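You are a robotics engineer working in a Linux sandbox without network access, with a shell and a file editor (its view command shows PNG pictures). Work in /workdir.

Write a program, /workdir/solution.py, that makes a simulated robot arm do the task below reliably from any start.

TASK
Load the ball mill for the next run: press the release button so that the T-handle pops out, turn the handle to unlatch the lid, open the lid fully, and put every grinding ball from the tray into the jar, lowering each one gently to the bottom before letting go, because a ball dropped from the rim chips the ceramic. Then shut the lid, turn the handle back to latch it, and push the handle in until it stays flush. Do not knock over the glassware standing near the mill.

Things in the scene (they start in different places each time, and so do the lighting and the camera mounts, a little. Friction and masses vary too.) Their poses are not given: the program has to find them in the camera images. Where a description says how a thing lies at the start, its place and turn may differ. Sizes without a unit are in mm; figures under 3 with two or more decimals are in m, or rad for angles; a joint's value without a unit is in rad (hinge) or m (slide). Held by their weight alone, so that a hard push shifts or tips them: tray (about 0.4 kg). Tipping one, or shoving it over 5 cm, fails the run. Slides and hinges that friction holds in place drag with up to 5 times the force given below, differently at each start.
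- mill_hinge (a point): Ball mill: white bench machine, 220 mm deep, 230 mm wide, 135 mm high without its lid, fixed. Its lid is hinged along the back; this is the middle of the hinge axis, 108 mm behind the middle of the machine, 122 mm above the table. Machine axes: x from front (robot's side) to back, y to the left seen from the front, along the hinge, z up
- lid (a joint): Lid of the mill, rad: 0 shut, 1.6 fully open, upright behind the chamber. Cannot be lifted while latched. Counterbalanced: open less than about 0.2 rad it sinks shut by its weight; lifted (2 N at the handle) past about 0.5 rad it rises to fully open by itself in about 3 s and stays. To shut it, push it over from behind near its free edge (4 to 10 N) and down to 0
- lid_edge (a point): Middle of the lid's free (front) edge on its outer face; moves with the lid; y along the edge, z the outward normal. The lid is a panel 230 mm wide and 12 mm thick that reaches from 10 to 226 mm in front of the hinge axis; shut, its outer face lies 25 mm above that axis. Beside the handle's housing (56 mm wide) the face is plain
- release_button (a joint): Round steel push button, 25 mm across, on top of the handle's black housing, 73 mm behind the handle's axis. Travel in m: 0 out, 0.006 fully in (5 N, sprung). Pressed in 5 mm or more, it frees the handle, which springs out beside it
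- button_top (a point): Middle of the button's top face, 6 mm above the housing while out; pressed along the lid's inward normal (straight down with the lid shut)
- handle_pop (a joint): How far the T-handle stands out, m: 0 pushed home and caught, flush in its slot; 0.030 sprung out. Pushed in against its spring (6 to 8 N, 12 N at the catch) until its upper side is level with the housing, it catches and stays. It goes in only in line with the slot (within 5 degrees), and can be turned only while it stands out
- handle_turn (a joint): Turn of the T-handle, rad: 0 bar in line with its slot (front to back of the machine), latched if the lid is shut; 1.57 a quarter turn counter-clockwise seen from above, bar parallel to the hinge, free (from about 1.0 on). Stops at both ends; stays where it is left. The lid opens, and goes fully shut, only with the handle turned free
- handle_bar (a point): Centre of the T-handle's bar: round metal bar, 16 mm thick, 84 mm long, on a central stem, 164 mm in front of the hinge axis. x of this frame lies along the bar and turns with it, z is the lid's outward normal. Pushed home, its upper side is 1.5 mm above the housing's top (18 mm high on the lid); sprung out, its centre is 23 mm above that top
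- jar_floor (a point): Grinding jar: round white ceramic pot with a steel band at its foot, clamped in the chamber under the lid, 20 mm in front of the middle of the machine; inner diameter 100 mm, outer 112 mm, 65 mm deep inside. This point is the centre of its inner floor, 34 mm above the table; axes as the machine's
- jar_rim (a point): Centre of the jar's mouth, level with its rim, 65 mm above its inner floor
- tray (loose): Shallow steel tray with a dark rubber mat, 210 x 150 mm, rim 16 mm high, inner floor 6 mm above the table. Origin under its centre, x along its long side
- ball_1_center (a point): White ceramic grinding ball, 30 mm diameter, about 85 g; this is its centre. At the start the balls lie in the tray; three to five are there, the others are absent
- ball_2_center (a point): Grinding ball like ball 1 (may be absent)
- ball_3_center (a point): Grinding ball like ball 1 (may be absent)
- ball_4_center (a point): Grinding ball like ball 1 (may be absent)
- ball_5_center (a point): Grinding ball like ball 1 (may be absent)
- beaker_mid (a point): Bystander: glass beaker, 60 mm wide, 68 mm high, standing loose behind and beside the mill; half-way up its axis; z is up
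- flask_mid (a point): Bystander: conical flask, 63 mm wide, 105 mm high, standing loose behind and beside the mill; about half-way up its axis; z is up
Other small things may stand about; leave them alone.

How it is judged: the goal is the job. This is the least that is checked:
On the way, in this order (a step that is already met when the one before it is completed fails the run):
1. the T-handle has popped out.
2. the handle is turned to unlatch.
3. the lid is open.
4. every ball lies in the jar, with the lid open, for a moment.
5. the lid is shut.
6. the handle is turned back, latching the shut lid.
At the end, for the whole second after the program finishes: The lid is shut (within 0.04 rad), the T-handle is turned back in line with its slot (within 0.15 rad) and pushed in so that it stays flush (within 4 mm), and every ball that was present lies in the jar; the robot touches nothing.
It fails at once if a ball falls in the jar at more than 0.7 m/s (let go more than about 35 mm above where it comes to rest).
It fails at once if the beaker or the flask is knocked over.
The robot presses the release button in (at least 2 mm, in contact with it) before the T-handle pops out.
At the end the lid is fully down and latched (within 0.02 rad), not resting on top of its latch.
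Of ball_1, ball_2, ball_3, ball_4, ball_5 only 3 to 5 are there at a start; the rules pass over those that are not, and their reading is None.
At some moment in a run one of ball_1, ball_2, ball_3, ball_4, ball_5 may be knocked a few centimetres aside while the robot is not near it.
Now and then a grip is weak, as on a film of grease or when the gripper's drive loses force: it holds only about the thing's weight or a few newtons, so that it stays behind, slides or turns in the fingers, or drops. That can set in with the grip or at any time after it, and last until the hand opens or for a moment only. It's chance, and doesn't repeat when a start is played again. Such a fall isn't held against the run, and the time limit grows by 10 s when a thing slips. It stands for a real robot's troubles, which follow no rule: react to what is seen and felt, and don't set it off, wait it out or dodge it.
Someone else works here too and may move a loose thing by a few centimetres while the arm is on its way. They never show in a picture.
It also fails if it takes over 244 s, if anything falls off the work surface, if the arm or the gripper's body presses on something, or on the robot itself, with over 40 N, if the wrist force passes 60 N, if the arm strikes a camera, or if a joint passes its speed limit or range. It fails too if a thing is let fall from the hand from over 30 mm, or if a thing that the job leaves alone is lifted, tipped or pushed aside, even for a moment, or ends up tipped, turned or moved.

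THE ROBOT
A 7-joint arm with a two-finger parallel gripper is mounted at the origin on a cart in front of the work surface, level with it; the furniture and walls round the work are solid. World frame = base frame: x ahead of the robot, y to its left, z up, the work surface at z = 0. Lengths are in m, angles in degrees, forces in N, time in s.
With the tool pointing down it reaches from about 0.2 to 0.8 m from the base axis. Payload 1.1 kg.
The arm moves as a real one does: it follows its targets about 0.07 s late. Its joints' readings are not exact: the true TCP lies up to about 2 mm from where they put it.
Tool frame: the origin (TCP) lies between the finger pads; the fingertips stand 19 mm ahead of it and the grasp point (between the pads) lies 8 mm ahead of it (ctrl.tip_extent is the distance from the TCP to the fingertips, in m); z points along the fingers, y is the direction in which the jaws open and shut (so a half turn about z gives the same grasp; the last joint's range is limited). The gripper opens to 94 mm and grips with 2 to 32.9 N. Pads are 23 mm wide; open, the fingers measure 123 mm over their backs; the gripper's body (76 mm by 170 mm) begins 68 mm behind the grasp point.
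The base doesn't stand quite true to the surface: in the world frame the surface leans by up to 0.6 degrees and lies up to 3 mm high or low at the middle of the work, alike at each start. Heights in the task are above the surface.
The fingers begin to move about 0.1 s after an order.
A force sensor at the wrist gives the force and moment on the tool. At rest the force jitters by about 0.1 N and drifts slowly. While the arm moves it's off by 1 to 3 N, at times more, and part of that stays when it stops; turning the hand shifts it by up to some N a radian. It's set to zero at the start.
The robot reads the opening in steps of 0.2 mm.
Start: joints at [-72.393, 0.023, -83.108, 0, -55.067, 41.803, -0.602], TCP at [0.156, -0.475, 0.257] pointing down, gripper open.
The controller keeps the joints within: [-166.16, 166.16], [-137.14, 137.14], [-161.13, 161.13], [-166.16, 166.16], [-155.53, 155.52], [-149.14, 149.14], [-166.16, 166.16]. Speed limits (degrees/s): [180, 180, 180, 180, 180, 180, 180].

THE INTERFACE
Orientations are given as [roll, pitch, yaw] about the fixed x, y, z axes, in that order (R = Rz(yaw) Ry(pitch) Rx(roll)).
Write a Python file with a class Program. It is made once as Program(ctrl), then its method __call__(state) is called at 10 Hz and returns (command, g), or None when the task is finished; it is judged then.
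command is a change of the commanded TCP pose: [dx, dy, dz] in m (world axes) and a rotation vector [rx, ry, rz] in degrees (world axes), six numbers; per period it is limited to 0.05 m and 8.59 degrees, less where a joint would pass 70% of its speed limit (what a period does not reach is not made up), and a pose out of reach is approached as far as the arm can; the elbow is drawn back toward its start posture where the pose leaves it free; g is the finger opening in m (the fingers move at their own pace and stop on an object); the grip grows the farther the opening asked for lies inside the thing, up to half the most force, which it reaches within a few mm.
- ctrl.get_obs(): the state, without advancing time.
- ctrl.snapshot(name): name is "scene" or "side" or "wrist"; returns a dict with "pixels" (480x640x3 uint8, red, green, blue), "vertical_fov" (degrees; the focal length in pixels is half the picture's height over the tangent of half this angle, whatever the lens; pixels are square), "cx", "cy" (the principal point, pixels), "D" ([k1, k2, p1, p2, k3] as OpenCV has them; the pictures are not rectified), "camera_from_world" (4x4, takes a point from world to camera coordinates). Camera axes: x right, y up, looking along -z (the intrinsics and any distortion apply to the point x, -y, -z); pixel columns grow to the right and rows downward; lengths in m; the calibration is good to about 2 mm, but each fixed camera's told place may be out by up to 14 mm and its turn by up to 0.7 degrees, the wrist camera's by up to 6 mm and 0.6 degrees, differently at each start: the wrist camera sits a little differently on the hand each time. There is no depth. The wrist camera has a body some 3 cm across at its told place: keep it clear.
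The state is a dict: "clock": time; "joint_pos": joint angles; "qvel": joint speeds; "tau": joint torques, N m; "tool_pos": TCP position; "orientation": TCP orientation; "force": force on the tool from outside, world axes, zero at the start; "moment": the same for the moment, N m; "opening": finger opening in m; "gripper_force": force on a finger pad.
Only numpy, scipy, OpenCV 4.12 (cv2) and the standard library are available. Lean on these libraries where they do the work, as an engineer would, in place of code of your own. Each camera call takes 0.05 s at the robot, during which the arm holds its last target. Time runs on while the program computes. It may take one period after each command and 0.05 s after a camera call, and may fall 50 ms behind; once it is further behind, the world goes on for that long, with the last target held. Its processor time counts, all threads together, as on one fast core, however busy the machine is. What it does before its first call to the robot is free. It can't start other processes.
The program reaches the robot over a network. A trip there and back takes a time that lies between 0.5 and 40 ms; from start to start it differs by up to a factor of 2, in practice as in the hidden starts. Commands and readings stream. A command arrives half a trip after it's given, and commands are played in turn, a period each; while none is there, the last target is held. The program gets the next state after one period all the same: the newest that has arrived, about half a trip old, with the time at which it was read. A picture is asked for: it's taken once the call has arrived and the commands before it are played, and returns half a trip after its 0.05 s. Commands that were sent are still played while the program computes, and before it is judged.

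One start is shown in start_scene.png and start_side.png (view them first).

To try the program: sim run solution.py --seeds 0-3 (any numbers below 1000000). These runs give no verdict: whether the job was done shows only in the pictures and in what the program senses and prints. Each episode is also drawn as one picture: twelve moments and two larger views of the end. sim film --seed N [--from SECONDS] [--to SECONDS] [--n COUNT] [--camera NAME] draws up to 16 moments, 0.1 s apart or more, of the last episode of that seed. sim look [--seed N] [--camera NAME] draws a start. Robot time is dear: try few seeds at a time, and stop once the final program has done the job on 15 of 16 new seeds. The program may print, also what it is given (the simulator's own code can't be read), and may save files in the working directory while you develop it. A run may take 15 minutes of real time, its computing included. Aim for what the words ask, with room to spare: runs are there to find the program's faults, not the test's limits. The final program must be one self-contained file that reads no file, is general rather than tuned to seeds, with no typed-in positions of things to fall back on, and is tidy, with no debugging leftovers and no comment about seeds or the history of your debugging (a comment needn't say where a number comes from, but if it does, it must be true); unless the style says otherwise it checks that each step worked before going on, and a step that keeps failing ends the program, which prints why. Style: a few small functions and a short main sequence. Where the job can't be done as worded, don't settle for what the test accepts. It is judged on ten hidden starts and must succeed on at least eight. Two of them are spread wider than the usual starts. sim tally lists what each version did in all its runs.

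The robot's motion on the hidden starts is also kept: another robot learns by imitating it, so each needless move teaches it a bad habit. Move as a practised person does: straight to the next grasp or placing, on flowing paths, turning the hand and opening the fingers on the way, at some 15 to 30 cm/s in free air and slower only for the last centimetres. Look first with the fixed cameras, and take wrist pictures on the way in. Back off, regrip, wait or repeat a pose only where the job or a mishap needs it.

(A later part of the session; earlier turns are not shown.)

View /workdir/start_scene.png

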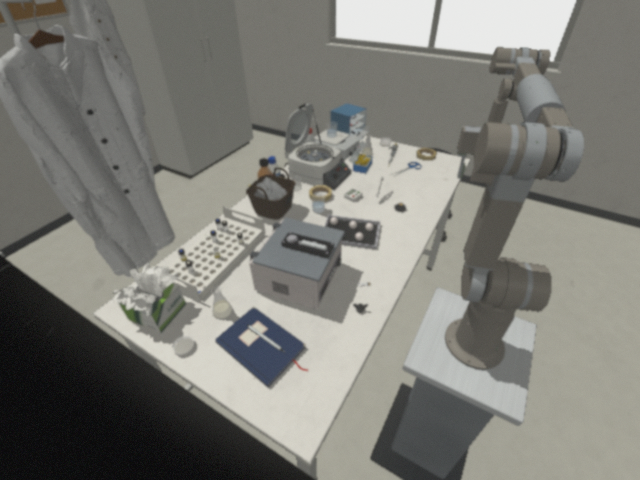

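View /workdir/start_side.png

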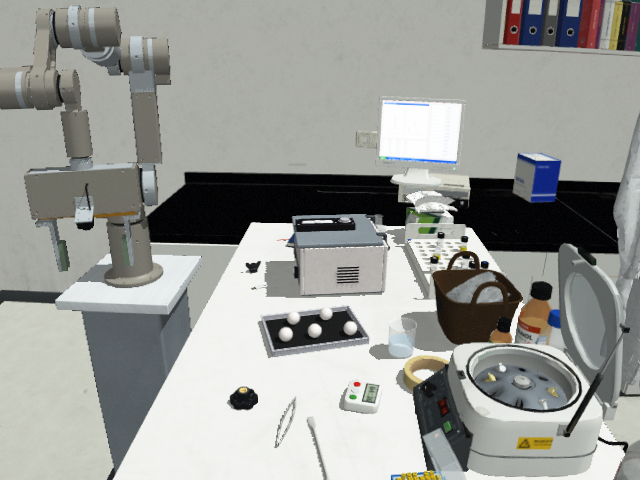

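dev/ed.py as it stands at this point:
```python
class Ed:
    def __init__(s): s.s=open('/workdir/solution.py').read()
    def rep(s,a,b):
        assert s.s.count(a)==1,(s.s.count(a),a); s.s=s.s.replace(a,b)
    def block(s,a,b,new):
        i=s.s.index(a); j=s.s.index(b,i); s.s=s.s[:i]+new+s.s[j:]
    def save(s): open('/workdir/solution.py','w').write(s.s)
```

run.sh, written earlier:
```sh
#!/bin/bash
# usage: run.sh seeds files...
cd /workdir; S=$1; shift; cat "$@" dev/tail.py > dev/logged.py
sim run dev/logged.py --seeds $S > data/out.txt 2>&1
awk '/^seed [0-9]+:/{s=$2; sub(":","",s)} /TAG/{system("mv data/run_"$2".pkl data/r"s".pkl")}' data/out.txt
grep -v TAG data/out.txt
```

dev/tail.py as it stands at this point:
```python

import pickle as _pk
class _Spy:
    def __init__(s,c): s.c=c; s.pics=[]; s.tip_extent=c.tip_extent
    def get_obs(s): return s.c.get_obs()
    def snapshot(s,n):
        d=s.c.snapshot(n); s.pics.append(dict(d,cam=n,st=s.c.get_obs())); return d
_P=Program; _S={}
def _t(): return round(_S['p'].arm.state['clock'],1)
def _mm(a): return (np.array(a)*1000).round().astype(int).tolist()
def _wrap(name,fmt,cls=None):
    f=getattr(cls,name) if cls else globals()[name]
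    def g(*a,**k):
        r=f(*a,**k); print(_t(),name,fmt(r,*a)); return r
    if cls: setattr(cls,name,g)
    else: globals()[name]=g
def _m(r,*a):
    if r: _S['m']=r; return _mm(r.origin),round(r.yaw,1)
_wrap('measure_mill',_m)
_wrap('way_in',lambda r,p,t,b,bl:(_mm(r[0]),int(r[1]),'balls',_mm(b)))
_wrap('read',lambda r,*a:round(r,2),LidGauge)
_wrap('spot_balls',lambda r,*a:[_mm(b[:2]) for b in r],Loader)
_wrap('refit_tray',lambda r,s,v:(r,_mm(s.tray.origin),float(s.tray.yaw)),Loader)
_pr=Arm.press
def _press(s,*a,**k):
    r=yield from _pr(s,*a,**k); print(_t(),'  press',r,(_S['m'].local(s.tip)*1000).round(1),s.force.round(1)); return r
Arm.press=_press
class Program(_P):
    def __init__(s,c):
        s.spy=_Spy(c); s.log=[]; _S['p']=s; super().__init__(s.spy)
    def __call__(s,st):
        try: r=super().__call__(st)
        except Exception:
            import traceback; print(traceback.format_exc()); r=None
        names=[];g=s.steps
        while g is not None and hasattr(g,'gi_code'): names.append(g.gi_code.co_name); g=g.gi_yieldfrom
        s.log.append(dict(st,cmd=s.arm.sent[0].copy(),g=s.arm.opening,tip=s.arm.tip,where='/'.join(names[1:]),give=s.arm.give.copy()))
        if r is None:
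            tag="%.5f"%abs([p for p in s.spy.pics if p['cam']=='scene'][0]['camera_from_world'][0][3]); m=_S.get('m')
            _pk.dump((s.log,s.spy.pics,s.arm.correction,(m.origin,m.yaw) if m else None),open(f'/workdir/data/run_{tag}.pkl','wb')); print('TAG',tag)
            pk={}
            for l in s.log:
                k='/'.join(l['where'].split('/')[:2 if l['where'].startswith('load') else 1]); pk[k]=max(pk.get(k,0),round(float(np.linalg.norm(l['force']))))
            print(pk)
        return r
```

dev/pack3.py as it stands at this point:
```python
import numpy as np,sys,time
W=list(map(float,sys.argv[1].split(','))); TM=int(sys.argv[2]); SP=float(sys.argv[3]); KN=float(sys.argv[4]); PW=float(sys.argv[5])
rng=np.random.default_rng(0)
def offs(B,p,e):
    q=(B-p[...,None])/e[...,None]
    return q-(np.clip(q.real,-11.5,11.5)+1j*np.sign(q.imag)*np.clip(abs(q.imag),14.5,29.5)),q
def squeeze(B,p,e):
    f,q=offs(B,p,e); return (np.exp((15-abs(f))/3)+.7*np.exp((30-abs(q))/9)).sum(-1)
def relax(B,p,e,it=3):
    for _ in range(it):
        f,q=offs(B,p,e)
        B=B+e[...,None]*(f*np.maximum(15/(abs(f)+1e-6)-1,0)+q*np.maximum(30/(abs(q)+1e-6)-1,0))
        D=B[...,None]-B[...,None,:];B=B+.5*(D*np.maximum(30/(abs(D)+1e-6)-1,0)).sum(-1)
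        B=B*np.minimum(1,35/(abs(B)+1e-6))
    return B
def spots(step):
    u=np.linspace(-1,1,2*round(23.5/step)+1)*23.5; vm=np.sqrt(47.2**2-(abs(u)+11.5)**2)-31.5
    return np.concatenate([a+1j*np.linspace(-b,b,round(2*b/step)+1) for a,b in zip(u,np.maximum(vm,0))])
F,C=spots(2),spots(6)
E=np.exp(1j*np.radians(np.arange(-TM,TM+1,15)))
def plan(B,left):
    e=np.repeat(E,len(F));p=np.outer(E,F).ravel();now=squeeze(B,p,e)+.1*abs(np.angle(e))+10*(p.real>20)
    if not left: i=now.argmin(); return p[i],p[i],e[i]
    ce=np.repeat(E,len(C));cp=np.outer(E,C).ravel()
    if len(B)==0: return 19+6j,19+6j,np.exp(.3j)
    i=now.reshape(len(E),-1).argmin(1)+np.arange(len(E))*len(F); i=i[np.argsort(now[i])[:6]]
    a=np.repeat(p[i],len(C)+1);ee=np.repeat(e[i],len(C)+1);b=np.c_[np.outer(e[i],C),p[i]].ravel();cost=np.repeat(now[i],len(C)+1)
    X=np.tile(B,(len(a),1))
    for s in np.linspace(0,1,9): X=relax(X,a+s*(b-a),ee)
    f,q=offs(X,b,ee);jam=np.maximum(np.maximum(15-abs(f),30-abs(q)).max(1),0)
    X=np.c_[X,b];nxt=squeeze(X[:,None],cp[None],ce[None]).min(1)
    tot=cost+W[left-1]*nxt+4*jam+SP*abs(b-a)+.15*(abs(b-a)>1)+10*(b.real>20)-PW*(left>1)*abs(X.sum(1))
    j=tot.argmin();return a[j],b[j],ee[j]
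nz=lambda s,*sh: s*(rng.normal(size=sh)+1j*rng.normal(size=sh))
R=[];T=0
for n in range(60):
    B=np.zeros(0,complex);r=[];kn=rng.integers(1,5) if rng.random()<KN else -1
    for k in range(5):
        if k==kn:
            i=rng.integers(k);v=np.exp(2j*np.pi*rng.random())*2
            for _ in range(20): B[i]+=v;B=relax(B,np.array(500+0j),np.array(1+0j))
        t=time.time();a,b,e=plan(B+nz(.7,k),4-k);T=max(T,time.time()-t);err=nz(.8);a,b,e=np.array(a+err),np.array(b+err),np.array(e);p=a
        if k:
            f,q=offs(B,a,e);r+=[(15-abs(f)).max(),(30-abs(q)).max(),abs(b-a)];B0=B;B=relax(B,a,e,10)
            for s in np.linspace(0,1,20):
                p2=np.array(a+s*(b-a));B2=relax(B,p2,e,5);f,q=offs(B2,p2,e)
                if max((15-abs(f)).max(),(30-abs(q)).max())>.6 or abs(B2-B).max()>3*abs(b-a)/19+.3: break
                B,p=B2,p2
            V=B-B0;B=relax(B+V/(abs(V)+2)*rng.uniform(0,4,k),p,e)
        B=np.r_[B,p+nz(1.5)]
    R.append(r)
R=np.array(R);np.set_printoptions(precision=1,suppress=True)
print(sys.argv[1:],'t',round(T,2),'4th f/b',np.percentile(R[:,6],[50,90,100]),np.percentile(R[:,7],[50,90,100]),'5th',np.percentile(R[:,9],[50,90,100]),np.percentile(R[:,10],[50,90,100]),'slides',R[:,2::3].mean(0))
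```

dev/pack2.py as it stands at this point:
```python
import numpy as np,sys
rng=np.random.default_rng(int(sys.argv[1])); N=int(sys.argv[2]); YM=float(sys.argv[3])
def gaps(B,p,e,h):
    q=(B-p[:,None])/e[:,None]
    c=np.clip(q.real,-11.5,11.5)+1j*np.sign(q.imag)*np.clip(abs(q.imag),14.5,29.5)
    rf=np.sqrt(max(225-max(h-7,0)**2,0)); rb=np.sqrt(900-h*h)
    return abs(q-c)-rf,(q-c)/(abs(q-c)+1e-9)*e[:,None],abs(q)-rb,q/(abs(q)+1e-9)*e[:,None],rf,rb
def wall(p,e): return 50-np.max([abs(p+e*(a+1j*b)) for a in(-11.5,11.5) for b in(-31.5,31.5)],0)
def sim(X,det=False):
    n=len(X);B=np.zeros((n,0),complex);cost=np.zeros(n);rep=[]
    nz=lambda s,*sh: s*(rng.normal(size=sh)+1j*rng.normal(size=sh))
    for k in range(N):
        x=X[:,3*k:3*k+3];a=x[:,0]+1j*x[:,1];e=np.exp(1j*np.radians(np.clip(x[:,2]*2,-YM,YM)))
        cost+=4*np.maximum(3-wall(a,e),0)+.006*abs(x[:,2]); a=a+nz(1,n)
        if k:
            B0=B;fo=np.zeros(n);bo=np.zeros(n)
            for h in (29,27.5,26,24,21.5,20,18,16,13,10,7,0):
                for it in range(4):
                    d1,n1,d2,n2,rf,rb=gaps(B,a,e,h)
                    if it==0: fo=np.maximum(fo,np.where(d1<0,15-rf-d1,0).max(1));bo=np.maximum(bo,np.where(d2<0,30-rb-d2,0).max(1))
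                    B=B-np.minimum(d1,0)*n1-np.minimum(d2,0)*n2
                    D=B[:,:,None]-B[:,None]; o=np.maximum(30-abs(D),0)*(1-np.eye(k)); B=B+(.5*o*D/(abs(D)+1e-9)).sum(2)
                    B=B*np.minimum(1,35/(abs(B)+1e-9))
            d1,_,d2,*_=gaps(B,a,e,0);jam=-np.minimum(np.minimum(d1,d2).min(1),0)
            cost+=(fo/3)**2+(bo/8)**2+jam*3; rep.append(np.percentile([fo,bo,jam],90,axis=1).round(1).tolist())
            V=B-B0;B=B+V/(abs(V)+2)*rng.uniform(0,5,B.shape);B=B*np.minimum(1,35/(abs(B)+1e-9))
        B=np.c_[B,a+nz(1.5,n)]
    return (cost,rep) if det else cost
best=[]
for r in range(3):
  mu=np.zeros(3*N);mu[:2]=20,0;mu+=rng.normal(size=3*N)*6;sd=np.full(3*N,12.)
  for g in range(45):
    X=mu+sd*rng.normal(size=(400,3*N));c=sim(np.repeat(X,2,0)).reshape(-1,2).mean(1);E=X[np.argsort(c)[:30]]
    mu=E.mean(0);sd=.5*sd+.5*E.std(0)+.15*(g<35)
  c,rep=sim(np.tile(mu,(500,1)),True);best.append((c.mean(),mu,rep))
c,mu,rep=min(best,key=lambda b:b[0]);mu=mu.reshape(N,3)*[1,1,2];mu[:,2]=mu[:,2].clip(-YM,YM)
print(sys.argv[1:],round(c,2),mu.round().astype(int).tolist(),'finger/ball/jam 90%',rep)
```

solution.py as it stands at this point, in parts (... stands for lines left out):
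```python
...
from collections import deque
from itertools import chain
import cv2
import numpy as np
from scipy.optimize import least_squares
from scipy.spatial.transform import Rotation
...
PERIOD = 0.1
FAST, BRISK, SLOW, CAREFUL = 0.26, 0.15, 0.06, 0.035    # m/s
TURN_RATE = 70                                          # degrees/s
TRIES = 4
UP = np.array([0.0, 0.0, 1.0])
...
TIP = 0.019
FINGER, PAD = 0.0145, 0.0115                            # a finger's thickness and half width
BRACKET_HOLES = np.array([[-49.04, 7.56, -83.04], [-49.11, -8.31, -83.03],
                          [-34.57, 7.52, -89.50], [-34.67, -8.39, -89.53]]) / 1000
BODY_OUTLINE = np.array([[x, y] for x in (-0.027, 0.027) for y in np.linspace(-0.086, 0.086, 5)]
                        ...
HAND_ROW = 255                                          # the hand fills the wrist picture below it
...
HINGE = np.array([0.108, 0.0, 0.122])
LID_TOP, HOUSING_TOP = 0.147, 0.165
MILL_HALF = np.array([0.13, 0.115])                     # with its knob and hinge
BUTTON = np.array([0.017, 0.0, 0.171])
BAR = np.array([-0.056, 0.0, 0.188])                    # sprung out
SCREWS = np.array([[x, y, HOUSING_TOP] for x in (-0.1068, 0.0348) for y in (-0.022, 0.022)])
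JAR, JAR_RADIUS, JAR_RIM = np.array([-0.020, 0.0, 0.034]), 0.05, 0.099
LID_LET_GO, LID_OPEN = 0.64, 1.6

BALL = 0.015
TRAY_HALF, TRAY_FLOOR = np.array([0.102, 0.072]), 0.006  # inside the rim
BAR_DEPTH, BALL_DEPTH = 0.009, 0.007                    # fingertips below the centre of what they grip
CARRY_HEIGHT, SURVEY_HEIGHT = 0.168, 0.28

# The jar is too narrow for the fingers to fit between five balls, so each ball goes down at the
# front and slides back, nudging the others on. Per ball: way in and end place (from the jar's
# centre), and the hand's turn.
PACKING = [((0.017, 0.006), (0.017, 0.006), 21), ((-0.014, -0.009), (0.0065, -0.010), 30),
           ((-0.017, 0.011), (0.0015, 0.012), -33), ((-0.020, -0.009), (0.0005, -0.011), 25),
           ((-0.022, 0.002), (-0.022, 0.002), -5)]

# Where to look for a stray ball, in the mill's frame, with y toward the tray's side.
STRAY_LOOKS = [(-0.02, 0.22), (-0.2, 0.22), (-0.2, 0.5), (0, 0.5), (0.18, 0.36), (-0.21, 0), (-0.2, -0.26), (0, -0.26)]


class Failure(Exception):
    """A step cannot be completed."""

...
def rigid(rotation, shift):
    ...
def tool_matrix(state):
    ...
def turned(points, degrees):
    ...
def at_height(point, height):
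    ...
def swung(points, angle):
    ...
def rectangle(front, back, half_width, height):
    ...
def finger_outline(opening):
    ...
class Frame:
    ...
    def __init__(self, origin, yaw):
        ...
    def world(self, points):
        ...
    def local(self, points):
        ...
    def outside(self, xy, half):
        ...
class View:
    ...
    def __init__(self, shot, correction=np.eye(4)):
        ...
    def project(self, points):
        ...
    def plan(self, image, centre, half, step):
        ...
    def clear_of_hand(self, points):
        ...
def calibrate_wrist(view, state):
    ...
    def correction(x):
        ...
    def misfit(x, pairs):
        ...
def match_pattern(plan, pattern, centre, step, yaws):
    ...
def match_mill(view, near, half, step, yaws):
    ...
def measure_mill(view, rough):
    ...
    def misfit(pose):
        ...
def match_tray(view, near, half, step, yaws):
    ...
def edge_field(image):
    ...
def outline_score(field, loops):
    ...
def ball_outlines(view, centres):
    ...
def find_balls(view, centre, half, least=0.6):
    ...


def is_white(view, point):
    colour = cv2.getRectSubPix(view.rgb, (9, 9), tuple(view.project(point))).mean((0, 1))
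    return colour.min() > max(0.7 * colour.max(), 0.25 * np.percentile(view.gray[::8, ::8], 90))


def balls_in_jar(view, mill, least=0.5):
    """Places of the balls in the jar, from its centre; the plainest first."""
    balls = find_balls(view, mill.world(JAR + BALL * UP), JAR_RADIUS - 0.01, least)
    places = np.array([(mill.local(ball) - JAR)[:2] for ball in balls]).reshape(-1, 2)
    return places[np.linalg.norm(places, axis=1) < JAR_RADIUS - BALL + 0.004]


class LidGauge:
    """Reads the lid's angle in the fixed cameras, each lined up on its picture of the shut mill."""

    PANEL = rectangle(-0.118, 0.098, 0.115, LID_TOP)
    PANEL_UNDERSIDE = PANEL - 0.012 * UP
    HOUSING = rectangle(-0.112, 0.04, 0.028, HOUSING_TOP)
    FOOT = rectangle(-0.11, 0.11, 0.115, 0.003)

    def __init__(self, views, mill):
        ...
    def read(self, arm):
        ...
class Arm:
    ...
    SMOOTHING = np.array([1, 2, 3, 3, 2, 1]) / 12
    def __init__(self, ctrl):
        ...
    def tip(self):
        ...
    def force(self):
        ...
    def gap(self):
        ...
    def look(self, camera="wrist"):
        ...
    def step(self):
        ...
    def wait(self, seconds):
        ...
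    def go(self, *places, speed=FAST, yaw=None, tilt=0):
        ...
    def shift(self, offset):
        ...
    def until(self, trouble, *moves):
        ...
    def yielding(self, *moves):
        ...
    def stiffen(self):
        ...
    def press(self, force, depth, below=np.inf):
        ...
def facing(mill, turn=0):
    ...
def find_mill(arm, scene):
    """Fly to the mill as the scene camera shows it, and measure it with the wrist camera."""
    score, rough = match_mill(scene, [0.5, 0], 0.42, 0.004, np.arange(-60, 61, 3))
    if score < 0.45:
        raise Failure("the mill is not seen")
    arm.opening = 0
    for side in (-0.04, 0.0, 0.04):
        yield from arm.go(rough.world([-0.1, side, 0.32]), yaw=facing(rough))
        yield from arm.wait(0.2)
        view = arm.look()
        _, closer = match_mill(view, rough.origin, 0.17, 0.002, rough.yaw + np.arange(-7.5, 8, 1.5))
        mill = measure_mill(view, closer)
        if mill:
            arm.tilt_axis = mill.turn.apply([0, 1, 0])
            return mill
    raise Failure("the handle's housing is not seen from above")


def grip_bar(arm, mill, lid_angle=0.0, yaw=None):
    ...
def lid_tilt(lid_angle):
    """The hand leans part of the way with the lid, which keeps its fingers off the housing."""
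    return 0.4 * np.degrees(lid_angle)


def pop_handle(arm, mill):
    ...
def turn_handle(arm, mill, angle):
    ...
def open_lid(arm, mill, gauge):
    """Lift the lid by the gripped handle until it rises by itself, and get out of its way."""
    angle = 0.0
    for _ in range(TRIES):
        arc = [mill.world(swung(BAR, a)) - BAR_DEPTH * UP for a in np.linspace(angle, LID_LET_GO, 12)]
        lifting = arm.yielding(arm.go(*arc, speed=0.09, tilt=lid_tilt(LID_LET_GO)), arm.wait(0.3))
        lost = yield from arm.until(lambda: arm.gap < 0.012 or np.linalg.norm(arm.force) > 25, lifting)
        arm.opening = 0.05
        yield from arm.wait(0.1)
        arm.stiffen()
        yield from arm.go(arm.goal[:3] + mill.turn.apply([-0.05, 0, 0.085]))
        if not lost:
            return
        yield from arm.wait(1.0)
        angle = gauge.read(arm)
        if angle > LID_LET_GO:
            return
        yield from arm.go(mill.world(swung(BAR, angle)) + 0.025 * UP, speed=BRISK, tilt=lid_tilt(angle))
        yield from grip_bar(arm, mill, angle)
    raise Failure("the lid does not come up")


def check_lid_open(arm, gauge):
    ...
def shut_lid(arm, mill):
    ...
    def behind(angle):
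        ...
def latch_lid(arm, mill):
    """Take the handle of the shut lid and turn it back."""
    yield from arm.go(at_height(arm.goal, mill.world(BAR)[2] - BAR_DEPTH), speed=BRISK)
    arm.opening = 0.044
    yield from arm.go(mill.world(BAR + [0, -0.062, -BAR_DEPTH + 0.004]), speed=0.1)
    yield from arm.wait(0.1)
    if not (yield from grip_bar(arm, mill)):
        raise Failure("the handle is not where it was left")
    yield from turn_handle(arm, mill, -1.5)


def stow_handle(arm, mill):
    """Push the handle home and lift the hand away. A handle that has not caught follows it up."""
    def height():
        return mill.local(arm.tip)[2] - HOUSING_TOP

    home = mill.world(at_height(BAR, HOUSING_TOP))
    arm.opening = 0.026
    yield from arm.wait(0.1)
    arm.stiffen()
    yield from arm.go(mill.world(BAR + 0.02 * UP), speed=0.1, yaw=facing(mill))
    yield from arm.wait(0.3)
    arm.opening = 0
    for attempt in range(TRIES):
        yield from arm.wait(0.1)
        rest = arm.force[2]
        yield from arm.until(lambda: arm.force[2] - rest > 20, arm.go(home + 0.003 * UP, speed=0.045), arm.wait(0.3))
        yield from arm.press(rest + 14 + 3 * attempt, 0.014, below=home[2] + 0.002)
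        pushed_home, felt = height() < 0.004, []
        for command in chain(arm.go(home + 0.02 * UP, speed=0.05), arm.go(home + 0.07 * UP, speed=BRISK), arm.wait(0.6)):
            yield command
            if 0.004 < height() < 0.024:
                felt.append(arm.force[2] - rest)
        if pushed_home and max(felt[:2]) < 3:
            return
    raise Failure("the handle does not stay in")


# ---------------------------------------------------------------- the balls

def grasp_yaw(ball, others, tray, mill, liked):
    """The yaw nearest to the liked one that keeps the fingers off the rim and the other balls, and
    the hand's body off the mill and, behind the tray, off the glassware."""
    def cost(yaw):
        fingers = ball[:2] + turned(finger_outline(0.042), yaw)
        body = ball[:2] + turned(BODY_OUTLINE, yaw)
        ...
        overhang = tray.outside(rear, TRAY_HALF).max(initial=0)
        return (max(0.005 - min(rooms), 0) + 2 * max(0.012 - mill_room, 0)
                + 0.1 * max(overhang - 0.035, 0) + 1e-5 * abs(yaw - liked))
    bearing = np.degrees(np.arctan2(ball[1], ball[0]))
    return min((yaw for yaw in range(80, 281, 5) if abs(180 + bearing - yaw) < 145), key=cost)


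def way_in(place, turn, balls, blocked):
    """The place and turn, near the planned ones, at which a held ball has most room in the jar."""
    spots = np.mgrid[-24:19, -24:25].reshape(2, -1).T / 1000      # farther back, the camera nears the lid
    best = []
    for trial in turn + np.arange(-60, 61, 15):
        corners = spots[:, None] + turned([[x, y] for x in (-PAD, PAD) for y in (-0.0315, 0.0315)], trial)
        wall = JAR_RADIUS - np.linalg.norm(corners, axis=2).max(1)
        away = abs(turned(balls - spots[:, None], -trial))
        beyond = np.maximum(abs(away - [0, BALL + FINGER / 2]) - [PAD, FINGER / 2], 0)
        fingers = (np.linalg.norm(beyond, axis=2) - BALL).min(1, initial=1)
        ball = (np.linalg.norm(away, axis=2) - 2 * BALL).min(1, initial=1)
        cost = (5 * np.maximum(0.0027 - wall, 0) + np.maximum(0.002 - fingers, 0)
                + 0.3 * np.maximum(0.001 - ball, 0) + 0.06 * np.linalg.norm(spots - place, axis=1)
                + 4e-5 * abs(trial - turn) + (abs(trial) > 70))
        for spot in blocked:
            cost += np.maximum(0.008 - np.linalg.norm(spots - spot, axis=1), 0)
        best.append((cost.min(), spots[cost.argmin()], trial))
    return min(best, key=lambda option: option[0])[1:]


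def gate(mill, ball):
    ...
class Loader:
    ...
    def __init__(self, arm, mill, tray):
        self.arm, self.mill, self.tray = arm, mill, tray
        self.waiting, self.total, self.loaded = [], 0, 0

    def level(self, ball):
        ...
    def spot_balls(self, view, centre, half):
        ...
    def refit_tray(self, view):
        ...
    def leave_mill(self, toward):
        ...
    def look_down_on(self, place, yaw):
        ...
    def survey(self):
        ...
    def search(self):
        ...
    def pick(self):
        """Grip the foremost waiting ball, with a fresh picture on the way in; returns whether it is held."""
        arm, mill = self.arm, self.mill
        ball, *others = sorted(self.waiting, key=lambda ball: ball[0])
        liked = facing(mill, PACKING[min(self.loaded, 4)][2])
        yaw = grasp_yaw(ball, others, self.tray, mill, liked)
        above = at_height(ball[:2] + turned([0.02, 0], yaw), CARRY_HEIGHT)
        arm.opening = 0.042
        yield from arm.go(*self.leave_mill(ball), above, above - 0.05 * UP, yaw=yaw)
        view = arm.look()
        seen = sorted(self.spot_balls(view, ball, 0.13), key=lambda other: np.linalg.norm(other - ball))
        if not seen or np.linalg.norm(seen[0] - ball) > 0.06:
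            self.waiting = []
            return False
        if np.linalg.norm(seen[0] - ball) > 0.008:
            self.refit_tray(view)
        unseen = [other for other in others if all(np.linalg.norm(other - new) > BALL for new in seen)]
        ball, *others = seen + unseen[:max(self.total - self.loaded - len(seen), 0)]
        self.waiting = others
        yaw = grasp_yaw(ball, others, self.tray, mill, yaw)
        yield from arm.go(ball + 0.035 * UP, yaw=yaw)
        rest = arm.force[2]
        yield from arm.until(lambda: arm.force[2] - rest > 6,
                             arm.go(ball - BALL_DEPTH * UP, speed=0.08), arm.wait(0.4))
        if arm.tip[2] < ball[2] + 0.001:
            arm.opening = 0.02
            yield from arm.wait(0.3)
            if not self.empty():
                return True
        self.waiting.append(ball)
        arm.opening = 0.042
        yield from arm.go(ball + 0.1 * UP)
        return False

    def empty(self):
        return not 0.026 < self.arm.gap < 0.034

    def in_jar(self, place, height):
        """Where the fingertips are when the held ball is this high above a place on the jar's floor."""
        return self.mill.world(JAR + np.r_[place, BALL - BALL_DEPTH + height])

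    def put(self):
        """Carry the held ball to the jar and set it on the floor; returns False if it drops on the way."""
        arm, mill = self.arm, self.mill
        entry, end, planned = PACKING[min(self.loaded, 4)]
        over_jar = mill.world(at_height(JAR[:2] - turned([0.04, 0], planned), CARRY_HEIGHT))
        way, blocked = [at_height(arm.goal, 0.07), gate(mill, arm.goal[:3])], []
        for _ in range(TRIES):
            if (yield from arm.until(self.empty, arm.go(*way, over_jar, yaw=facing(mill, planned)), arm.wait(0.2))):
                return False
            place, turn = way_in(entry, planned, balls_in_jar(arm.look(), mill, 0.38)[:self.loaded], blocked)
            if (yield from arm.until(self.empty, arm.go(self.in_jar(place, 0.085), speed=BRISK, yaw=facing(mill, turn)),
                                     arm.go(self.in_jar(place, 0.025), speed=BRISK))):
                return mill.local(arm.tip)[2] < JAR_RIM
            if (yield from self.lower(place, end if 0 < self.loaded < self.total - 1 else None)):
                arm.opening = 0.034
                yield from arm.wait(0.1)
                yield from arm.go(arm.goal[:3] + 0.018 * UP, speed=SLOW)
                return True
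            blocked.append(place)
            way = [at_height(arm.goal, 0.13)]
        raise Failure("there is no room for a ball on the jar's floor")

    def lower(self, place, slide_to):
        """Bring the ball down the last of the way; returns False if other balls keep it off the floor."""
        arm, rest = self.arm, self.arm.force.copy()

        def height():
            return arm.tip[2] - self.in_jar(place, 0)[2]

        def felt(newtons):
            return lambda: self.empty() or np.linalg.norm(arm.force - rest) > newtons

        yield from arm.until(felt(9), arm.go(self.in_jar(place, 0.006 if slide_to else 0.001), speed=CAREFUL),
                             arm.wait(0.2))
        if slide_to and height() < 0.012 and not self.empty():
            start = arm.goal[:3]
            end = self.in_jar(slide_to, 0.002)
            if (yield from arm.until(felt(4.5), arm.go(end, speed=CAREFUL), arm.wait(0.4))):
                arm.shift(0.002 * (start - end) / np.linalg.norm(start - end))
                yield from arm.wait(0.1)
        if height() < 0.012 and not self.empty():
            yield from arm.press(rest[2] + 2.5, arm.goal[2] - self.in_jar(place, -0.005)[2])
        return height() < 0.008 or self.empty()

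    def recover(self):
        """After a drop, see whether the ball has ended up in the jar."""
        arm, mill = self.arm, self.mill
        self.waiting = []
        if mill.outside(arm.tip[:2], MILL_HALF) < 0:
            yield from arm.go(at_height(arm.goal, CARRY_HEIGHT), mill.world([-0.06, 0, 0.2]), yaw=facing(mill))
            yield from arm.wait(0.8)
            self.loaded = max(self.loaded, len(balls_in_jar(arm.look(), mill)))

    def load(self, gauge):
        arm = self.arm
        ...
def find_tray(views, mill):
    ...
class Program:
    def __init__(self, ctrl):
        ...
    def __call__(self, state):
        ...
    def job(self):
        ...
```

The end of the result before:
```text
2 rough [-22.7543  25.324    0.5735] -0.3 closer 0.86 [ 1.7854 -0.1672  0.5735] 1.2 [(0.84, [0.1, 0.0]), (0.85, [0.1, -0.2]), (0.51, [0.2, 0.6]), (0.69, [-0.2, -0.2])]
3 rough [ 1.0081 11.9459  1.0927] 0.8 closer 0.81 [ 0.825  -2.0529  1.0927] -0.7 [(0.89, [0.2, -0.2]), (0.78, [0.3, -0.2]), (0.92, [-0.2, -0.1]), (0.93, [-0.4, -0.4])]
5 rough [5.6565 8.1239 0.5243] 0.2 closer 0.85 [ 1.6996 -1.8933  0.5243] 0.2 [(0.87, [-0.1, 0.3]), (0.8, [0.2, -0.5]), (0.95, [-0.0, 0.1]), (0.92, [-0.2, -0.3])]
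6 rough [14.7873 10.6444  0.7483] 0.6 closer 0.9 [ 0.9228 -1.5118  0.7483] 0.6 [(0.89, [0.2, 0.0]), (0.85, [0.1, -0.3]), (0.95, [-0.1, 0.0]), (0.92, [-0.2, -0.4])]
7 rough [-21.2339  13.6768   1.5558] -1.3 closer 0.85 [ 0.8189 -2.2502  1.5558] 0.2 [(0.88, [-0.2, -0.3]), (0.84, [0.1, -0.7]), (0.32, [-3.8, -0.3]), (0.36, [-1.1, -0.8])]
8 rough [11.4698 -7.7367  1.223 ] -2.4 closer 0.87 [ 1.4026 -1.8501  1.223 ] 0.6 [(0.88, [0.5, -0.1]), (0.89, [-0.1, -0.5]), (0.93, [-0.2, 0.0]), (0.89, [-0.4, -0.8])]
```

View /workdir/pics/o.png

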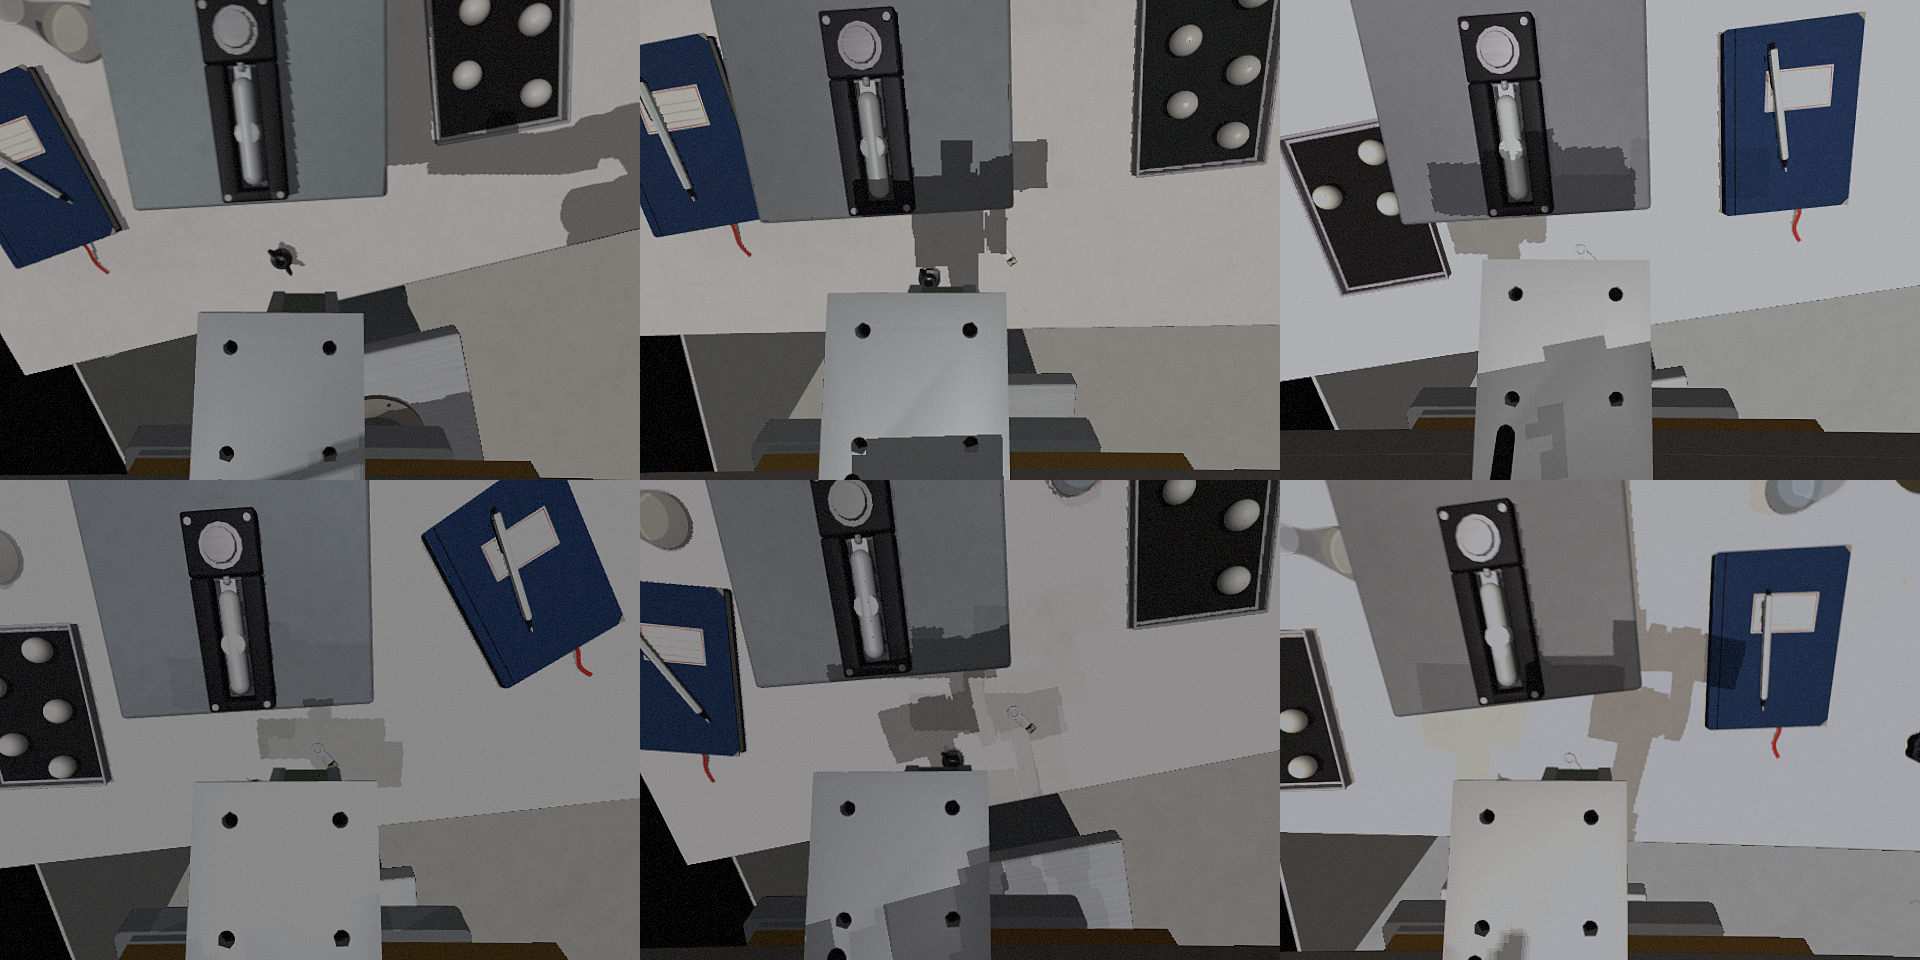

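```bash
cd /workdir/dev; python3 - <<'E'
from ed import *; e=Ed()
e.block("# The jar is too narrow","# Where to look for a stray","")
e.rep("BAR_DEPTH, BALL_DEPTH = 0.009, 0.007","BAR_DEPTH, BALL_DEPTH = 0.009, 0.008")
e.block("    for side in (-0.04","        if mill:",'''    for side in (-0.04, 0.0, 0.04):
        yield from arm.go(rough.world([-0.068, side, 0.32]), yaw=facing(rough))
        yield from arm.wait(0.2)
        view = arm.look()
        _, rough = match_mill(view, rough.origin, 0.17, 0.002, rough.yaw + np.arange(-7.5, 8, 1.5))
        mill = measure_mill(view, rough)
''')
e.rep("return 0.4 * np.degrees","return 0.5 * np.degrees")
e.rep('''        arm.opening = 0.05
        yield from arm.wait(0.1)
        arm.stiffen()
        yield from arm.go(arm.goal[:3] + mill.turn.apply([-0.05, 0, 0.085]))
''','''        arm.opening = 0.044
        arm.stiffen()
        # The bar goes on up and back: follow it until the fingers are off it, or the rear one wedges.
        yield from arm.go(*(arm.goal[:3] + mill.turn.apply([[0.012, 0, 0.045], [-0.015, 0, 0.095]])), tilt=arm.goal[4] / 2)
''')
e.block("def way_in(","def gate(","")
e.rep("# ---------------------------------------------------------------- the balls\n",'''# ---------------------------------------------------------------- room in the jar
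# The fingers do not fit between four or five balls, so a ball may have to go down where there is room
# and slide on a little, nudging the others. Places are complex numbers, from the jar's centre; a
# heading is the hand's turn as a complex number of length 1.

def jar_spots(step):
    """Places, along the hand's own axes, where the fingers round a ball stay clear of the jar's wall."""
    radius, span = JAR_RADIUS - 0.0028, BALL + FINGER + 0.002
    reach = np.sqrt(radius ** 2 - span ** 2) - PAD
    rows = np.linspace(-reach, reach, 2 * round(reach / step) + 1)
    widths = abs(np.sqrt(radius ** 2 - (abs(rows) + PAD) ** 2) - span)
    return np.concatenate([x + 1j * np.linspace(-y, y, round(2 * y / step) + 1) for x, y in zip(rows, widths)])


def offsets(balls, places, headings):
    """Where the balls lie from the nearer finger and from the held ball, along the hand's axes."""
    held = (balls - places[..., None]) / headings[..., None]
    finger = np.clip(held.real, -PAD, PAD) + 1j * np.sign(held.imag) * np.clip(abs(held.imag), BALL, BALL + FINGER)
    return held - finger, held


def crowding(balls, places, headings):
    """Cost of going down at each place. The held ball wedges others aside more readily than a finger."""
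    finger, held = offsets(balls, places, headings)
    near_lid = places.real > 0.02
    return (np.exp((BALL - abs(finger)) / 0.003) + 0.7 * np.exp((2 * BALL - abs(held)) / 0.009)).sum(-1) + 99 * near_lid


def nudged(balls, starts, ends, headings):
    """The balls after each slide of the hand, and by how much they then still jam it."""
    def push(offset, least):
        return offset * np.maximum(least / (abs(offset) + 1e-9) - 1, 0)

    balls = np.tile(balls, (len(starts), 1))
    for share in np.repeat(np.linspace(0, 1, 9), 3):
        finger, held = offsets(balls, starts + share * (ends - starts), headings)
        balls = balls + headings[:, None] * (push(finger, BALL) + push(held, 2 * BALL))
        balls += push(balls[..., None] - balls[:, None], 2 * BALL).sum(-1) / 2
        balls *= np.minimum(1, (JAR_RADIUS - BALL) / (abs(balls) + 1e-9))
    finger, held = offsets(balls, ends, headings)
    return balls, np.maximum(BALL - abs(finger), 2 * BALL - abs(held)).max(1, initial=0)


def plan_placing(balls, to_come, turn=0, blocked=()):
    """Where to take the held ball down and where to leave it, so that the next one finds room too:
    (way in, end place, hand's turn, all balls afterwards)."""
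    turns = np.arange(-45, 46, 15)
    headings = np.exp(1j * np.radians(turns))[:, None]
    fine, coarse = headings * jar_spots(0.002), headings * jar_spots(0.006)

    def entry_cost(places):
        tried = sum(abs(places - place) < 0.005 for place in blocked)
        return crowding(balls, places, headings) + 5 * tried + 0.01 * abs(turns - turn)[:, None]

    roomiest = np.take_along_axis(fine, entry_cost(fine).argmin(1)[:, None], 1)
    starts = ends = roomiest
    if to_come:
        starts, ends = np.c_[roomiest, coarse, roomiest + 0 * coarse], np.c_[roomiest, coarse, coarse]
    cost = (entry_cost(starts) + 10 * abs(ends - starts) + 0.5 * (ends != starts)).ravel()
    rows = np.repeat(range(len(turns)), starts.shape[1])
    starts, ends = starts.ravel(), ends.ravel()
    after, jam = nudged(balls, starts, ends, headings[rows, 0])
    after = np.c_[after, ends]
    if to_come:
        following = crowding(after[:, None, None], coarse, headings).min((1, 2))
        cost += to_come ** 2 * following + 4000 * jam + 99 * (ends.real > 0.02) - 10 * ends.real
    best = cost.argmin()
    return starts[best], ends[best], turns[rows[best]], after[best]


# ---------------------------------------------------------------- the balls
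''')
e.block("def balls_in_jar","\n\nclass LidGauge",'''def balls_in_jar(view, mill, least=0.5):
    """Places of the balls in the jar, as complex numbers from its centre; the plainest first."""
    balls = find_balls(view, mill.world(JAR + BALL * UP), JAR_RADIUS - 0.01, least)
    places = np.array([(mill.local(ball) - JAR) @ [1, 1j, 0] for ball in balls], complex)
    return places[abs(places) < JAR_RADIUS - BALL + 0.004]
''')
e.rep("        self.waiting, self.total, self.loaded = [], 0, 0\n","        self.waiting, self.total, self.loaded = [], 0, 0\n        self.layout, self.turn = np.zeros(0, complex), 0     # the balls in the jar; the hand's next turn there\n")
e.rep("        liked = facing(mill, PACKING[min(self.loaded, 4)][2])\n        yaw = grasp_yaw(ball, others, self.tray, mill, liked)","        yaw = grasp_yaw(ball, others, self.tray, mill, facing(mill, self.turn))")
e.rep('''            arm.opening = 0.02
            yield from arm.wait(0.3)
            if not self.empty():''','''            arm.opening = 0.016
            yield from arm.wait(0.3)
            if 0.027 < arm.gap < 0.033:''')
e.block("    def empty(self):","    def recover",'''    def empty(self):
        return self.arm.gap < 0.018

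    def in_jar(self, place, height):
        """Where the fingertips are when the held ball is this high above a place on the jar's floor."""
        return self.mill.world(JAR + [place.real, place.imag, BALL - BALL_DEPTH + height])

    def put(self):
        """Carry the held ball to the jar and set it on the floor; returns False if it drops on the way."""
        arm, mill = self.arm, self.mill
        to_come, blocked = self.total - self.loaded - 1, []
        way = [at_height(arm.goal, 0.07), gate(mill, arm.goal[:3])]
        for _ in range(TRIES):
            over_jar = mill.world(at_height(JAR[:2] - turned([0.035, 0], self.turn), CARRY_HEIGHT))
            if (yield from arm.until(self.empty, arm.go(*way, over_jar, yaw=facing(mill, self.turn)), arm.wait(0.2))):
                return False
            balls = balls_in_jar(arm.look(), mill, 0.38)[:self.loaded]
            entry, end, self.turn, self.layout = plan_placing(balls, to_come, self.turn, blocked)
            through_mouth = chain(arm.go(self.in_jar(0.5 * entry, 0.08), speed=BRISK, yaw=facing(mill, self.turn)),
                                  arm.go(self.in_jar(0.6 * entry, 0.06), self.in_jar(entry, 0.028), speed=BRISK))
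            if (yield from arm.until(self.empty, through_mouth)):
                return mill.local(arm.tip)[2] < JAR_RIM
            if (yield from self.lower(entry, end)):
                arm.opening = 0.034
                yield from arm.wait(0.1)
                if to_come:
                    self.turn = plan_placing(self.layout, to_come - 1)[2]
                yield from arm.go(arm.goal[:3] + 0.018 * UP, speed=SLOW)
                return True
            blocked.append(entry)
            way = [self.in_jar(0.7 * entry, 0.09)]
        raise Failure("there is no room for a ball on the jar's floor")

    def lower(self, entry, end):
        """Bring the ball down the last of the way; returns False if other balls keep it off the floor."""
        arm, rest = self.arm, self.arm.force.copy()

        def clearance():
            """The ball's height above the floor. A narrow gap means it has slid down to the fingertips."""
            slid = np.sqrt(max(BALL ** 2 - arm.gap ** 2 / 4, 0)) + BALL_DEPTH if arm.gap < 0.028 else 0
            return arm.tip[2] - self.in_jar(end, 0)[2] - slid

        def felt(newtons):
            return lambda: self.empty() or np.linalg.norm(arm.force - rest) > newtons

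        slide = end != entry and arm.gap > 0.028
        stopped = yield from arm.until(felt(9), arm.go(self.in_jar(entry, 0.007 if slide else 0.002), speed=CAREFUL),
                                       arm.wait(0.2))
        if slide and not stopped:
            if (yield from arm.until(felt(4.5), arm.go(self.in_jar(end, 0.004), speed=CAREFUL), arm.wait(0.4))):
                arm.shift(0.002 * (self.in_jar(entry, 0) - self.in_jar(end, 0)) / abs(entry - end))
                yield from arm.wait(0.1)
        if not self.empty() and not (stopped and clearance() > 0.009):
            yield from arm.press(rest[2] + 2.5, arm.goal[2] - self.in_jar(end, -0.005)[2])
        return self.empty() or clearance() < 0.009

''')
e.save()
t=open('tail.py').read()
i=t.index("_wrap('way_in'");j=t.index("\n",i)
t=t[:i]+"_c=lambda z:(round(z.real*1e3),round(z.imag*1e3))\n_wrap('plan_placing',lambda r,b,*a:(_c(r[0]),_c(r[1]),int(r[2]),'balls' if len(a)>1 else 'pre',[_c(z) for z in b]))"+t[j:]
t=t.replace("'  press',r,(_S['m'].local(s.tip)*1000).round(1)","'  press',(_S['m'].local(s.tip)*1000).round(1).tolist()")
open('tail.py','w').write(t)
p=open('pack3.py').read()
p=p.replace("nz=lambda","import sys;sys.path.insert(0,'..');import solution\ndef plan(B,left):\n    t=solution.plan_placing(B/1e3,left)[2];a,b,t,_=solution.plan_placing(B/1e3,left,t);return a*1e3,b*1e3,np.exp(1j*np.radians(t))\nN=int(W[0])\nnz=lambda",1)
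p=p.replace("for k in range(5):","for k in range(N):").replace("4-k)","N-1-k)").replace("R.append(r)","R.append(r+[0]*(12-len(r)))")
open('pack4.py','w').write(p)
E
export OMP_NUM_THREADS=1; for a in "5 60 0 0 0" "5 60 0 1 0" "4 60 0 .5 0" "3 60 0 .5 0"; do python3 pack4.py $a & done; wait
```

```text
['3', '60', '0', '.5', '0'] t 0.04 4th f/b [0. 0. 0.] [0. 0. 0.] 5th [0. 0. 0.] [0. 0. 0.] slides [28.2  0.   0.   0. ]
['4', '60', '0', '.5', '0'] t 0.05 4th f/b [-4.9  1.   3.2] [-3.3  3.4 16.1] 5th [0. 0. 0.] [0. 0. 0.] slides [28.2 26.   0.   0. ]
['5', '60', '0', '0', '0'] t 0.08 4th f/b [-7.  -2.1 -0.2] [-4.7 -1.5  1.7] 5th [1.  3.2 5. ] [ 0.9 13.5 21.6] slides [29.4 27.6 26.6  0. ]
['5', '60', '0', '1', '0'] t 0.09 4th f/b [-3.3  1.1  5.1] [-3.   3.  18.2] 5th [1.5 4.2 5.3] [ 2.8 14.2 21. ] slides [24.1 24.5 22.8  0. ]
```

```bash
cd /workdir; sed -i 's/+ 0.5 \* (ends != starts)/+ (ends != starts)/' solution.py; (cd dev; export OMP_NUM_THREADS=1; for a in "5 60 0 .5 0" "4 60 0 .5 0" "3 60 0 .5 0"; do python3 pack4.py $a & done; wait); dev/run.sh 8-11 solution.py
```

```text
['3', '60', '0', '.5', '0'] t 0.05 4th f/b [0. 0. 0.] [0. 0. 0.] 5th [0. 0. 0.] [0. 0. 0.] slides [27.8  0.   0.   0. ]
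['4', '60', '0', '.5', '0'] t 0.06 4th f/b [-4.8 -0.9  3.2] [-3.3  3.7 16.3] 5th [0. 0. 0.] [0. 0. 0.] slides [24.2 25.5  0.   0. ]
['5', '60', '0', '.5', '0'] t 0.09 4th f/b [-4.3  0.3  4.2] [-3.2  3.6 21.4] 5th [0.7 4.3 6.9] [ 2.2 15.4 21.9] slides [22.7 24.4 23.3  0. ]
seed 8: ran (51.92 s, 0.05 s of it while the program computed)
  peaks (forces smoothed over 0.04 s; joint_speed as a share of its limit): {'wrist_N': 17.73, 'joint_speed': 0.49}; upsets: ['ball_3 knocked at 16.0 s']
  printed:
    2.7 measure_mill ([605, 14, -2], np.float64(8.4))
    4.8   press [17.3, -0.3, 164.2] [-1.1  0.5  9.8]
    12.4 refit_tray (True, [426, 349, 11], 5.0)
    12.4 spot_balls [[360, 312], [384, 376], [424, 312]]
    13.2 spot_balls [[424, 312], [384, 375], [361, 311]]
    14.8 read 1.6
    16.8 plan_placing ((18, -6), (18, -6), 0, 'balls', [])
    18.9   press [-1.9, -5.6, 41.2] [-0.4  1.2  5.2]
    19.0 plan_placing ((-24, 0), (6, -12), 0, 'pre', [(18, -6)])
    21.7 spot_balls [[455, 383], [384, 376]]
    25.4 plan_placing ((-24, 0), (6, 12), 0, 'balls', [(20, -7)])
    28.9   press [-11.9, 12.1, 41.9] [-0.4  0.6  5. ]
    29.0 plan_placing ((-23, -6), (-23, -6), 15, 'pre', [(32, -8), (6, 12)])
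    31.4 spot_balls [[456, 383]]
    35.0 plan_placing ((-23, -6), (-23, -6), 15, 'balls', [(33, -10), (9, 11)])
    36.9   press [-42.4, -6.1, 42.9] [-0.8  1.9  8.5]
    43.0   press [-78.3, -68.0, 147.3] [-0.6  2.   7.4]
    49.2   press [-55.9, 0.1, 164.7] [-3.  -0.1 15. ]
    {'find_mill': 3, 'pop_handle': 11, 'turn_handle': 8, 'open_lid': 8, 'load/survey': 4, 'load/pick': 4, 'load/put': 10, 'load/go': 3, 'shut_lid': 10, 'latch_lid': 9, 'stow_handle': 17, '': 2}
seed 9: ran (51.53 s, 0.06 s of it while the program computed)
  peaks (forces smoothed over 0.04 s; joint_speed as a share of its limit): {'wrist_N': 18.33, 'joint_speed': 0.47}; upsets: ['ball_4 knocked at 38.0 s']
  printed:
    2.5 measure_mill ([582, -7, -1], np.float64(8.2))
    4.8   press [17.3, -0.4, 163.4] [-3.   0.2 11.3]
    12.2 refit_tray (True, [525, 360, 11], 10.0)
    12.2 spot_balls [[553, 399], [493, 395], [476, 312]]
    13.2 spot_balls [[475, 311], [493, 393], [552, 397]]
    14.8 read 1.6
    16.7 plan_placing ((18, -6), (18, -6), 0, 'balls', [])
    18.7   press [-1.8, -6.0, 42.6] [-1.8  0.8  6.4]
    18.8 plan_placing ((-24, 0), (6, -12), 0, 'pre', [(18, -6)])
    21.4 spot_balls [[492, 395], [551, 398]]
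    25.1 plan_placing ((-24, 0), (6, 12), 0, 'balls', [(17, -7)])
    28.4   press [-13.3, 12.2, 43.4] [-2.8  0.5  5.1]
    28.5 plan_placing ((-23, -6), (-23, -6), 15, 'pre', [(32, -8), (6, 12)])
    30.9 spot_balls [[552, 400]]
    34.7 plan_placing ((-20, -12), (-20, -12), 30, 'balls', [(5, 12), (32, -6)])
    36.6   press [-40.1, -12.2, 44.3] [-2.6  1.2  9.6]
    42.6   press [-78.0, -67.2, 146.6] [-2.9 -1.2  6.3]
    48.8   press [-56.0, -0.2, 163.9] [-4.5 -0.3 14.7]
    {'find_mill': 2, 'pop_handle': 13, 'turn_handle': 7, 'open_lid': 8, 'load/survey': 4, 'load/pick': 4, 'load/put': 11, 'load/go': 3, 'shut_lid': 7, 'latch_lid': 7, 'stow_handle': 16, '': 1}
seed 10: ran (61.44 s, 0.25 s of it while the program computed)
  peaks (forces smoothed over 0.04 s; joint_speed as a share of its limit): {'wrist_N': 19.5, 'joint_speed': 0.44}; upsets: ['ball_2 knocked at 15.9 s']
  printed:
    2.7 measure_mill ([553, 36, -1], np.float64(-10.0))
    4.9   press [17.3, -0.1, 164.1] [-2.6  0.7 10.2]
    12.1 refit_tray (True, [489, -255, 11], 15.0)
    12.1 spot_balls [[453, -232], [434, -308], [568, -272], [495, -290]]
    12.9 spot_balls [[496, -289], [454, -231], [435, -307], [569, -271]]
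    14.4 read 1.54
    16.4 plan_placing ((17, -17), (17, -17), -45, 'balls', [])
    18.9   press [-3.0, -17.2, 39.2] [-1.6 -0.3  5. ]
    19.0 plan_placing ((-23, 6), (9, 10), -15, 'pre', [(17, -17)])
    20.9 spot_balls [[497, -289], [576, -247]]
    21.8 refit_tray (True, [488, -252, 11], 15.0)
    21.8 spot_balls [[495, -289], [574, -248], [586, -286]]
    22.9 spot_balls [[496, -289], [575, -247], [587, -287]]
    26.3 plan_placing ((-23, 6), (-23, 6), -15, 'balls', [(7, -26)])
    28.4   press [-42.6, 5.7, 40.2] [-0.5 -0.7  2.6]
    28.5 plan_placing ((17, 17), (2, -2), 45, 'pre', [(7, -26), (-23, 6)])
    30.7 spot_balls [[575, -247], [587, -285]]
    34.1 plan_placing ((17, 17), (2, -2), 45, 'balls', [(6, -27), (-22, 5)])
    37.7   press [-17.5, -2.1, 41.7] [-1.9  1.  12.6]
    37.8 plan_placing ((17, 17), (17, 17), 45, 'pre', [(-2, -35), (-32, -5), (2, -2)])
    40.2 spot_balls [[575, -292]]
    40.2 refit_tray (True, [493, -251, 11], 10.0)
    44.0 plan_placing ((20, 4), (20, 4), 0, 'balls', [(-5, 4), (-13, -33), (-34, -11)])
    46.2   press [0.2, 3.7, 42.3] [-1.7 -0.2  7.7]
    52.5   press [-77.8, -65.8, 147.2] [-1.4 -0.5  7.6]
    58.7   press [-55.8, -0.8, 164.4] [-4.2 -1.3 15.8]
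    {'find_mill': 3, 'pop_handle': 12, 'turn_handle': 8, 'open_lid': 8, 'load/survey': 3, 'load/pick': 10, 'load/put': 14, 'load/go': 8, 'shut_lid': 8, 'latch_lid': 9, 'stow_handle': 18, '': 1}
seed 11: ran (67.44 s, 0.07 s of it while the program computed)
  peaks (forces smoothed over 0.04 s; joint_speed as a share of its limit): {'wrist_N': 18.64, 'joint_speed': 0.49}; upsets: ['ball_4 knocked at 20.9 s']
  printed:
    2.1 measure_mill ([533, -88, -1], np.float64(-13.5))
    4.3   press [17.4, -0.1, 164.3] [-2.1  0.5 11.4]
    12.0 refit_tray (True, [456, 291, 11], -27.5)
    12.0 spot_balls [[494, 306], [434, 338], [507, 226], [379, 296], [439, 256]]
    12.7 spot_balls [[379, 295], [439, 256], [433, 337], [494, 305], [506, 226]]
    14.2 read 1.56
    16.3 plan_placing ((17, -17), (17, -17), -45, 'balls', [])
    18.6   press [-2.7, -17.3, 42.5] [-2.  -0.3  9.9]
    18.7 plan_placing ((-17, 17), (13, 5), -45, 'pre', [(17, -17)])
    21.5 spot_balls [[433, 341], [439, 259], [507, 229]]
    25.0 plan_placing ((-24, 0), (-24, 0), 0, 'balls', [(8, -27)])
    27.2   press [-43.1, -0.8, 43.8] [-0.9  0.1 10.2]
    27.3 plan_placing ((-6, -12), (-6, -12), -45, 'pre', [(8, -27), (-24, 0)])
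    29.6 spot_balls [[507, 228], [439, 259]]
    32.9 plan_placing ((-7, -12), (-7, -12), -30, 'balls', [(-21, -4), (8, -27)])
    34.9   press [-26.9, -12.9, 43.2] [-0.7  0.2  6.9]
    35.0 plan_placing ((17, 17), (4, 4), 45, 'pre', [(-33, 3), (16, -31), (-7, -12)])
    37.4 spot_balls [[509, 227], [562, 306]]
    38.4 refit_tray (True, [456, 291, 11], -27.5)
    38.4 spot_balls [[506, 224], [560, 303]]
    39.3 spot_balls [[509, 224], [562, 300]]
    42.7 plan_placing ((17, 17), (17, 17), 45, 'balls', [(-32, 3), (20, -32), (-13, -27)])
    44.6   press [-3.1, 16.4, 43.3] [-0.5  0.3  4.8]
    44.7 plan_placing ((-3, 9), (-3, 9), 30, 'pre', [(-32, 3), (19, -30), (-13, -27), (17, 17)])
    47.0 spot_balls [[558, 302]]
    50.6 plan_placing ((-7, 12), (-7, 12), 30, 'balls', [(-32, 3), (-14, -27), (6, 20)])
    52.5   press [-24.9, 12.2, 44.4] [ 2.8  0.5 11.6]
    58.5   press [-77.7, -67.1, 147.4] [-1.6  1.2  8.8]
    64.7   press [-55.7, -0.1, 164.6] [-4.   0.2 16.1]
    {'find_mill': 2, 'pop_handle': 12, 'turn_handle': 8, 'open_lid': 8, 'load/survey': 3, 'load/pick': 3, 'load/put': 13, 'load/go': 6, 'shut_lid': 8, 'latch_lid': 11, 'stow_handle': 19, '': 0}
seed 8 drawn, picture: /workdir/pics/film_30_8.png
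seed 9 drawn, picture: /workdir/pics/film_30_9.png
seed 10 drawn, picture: /workdir/pics/film_30_10.png
seed 11 drawn, picture: /workdir/pics/film_30_11.png
4 run
```

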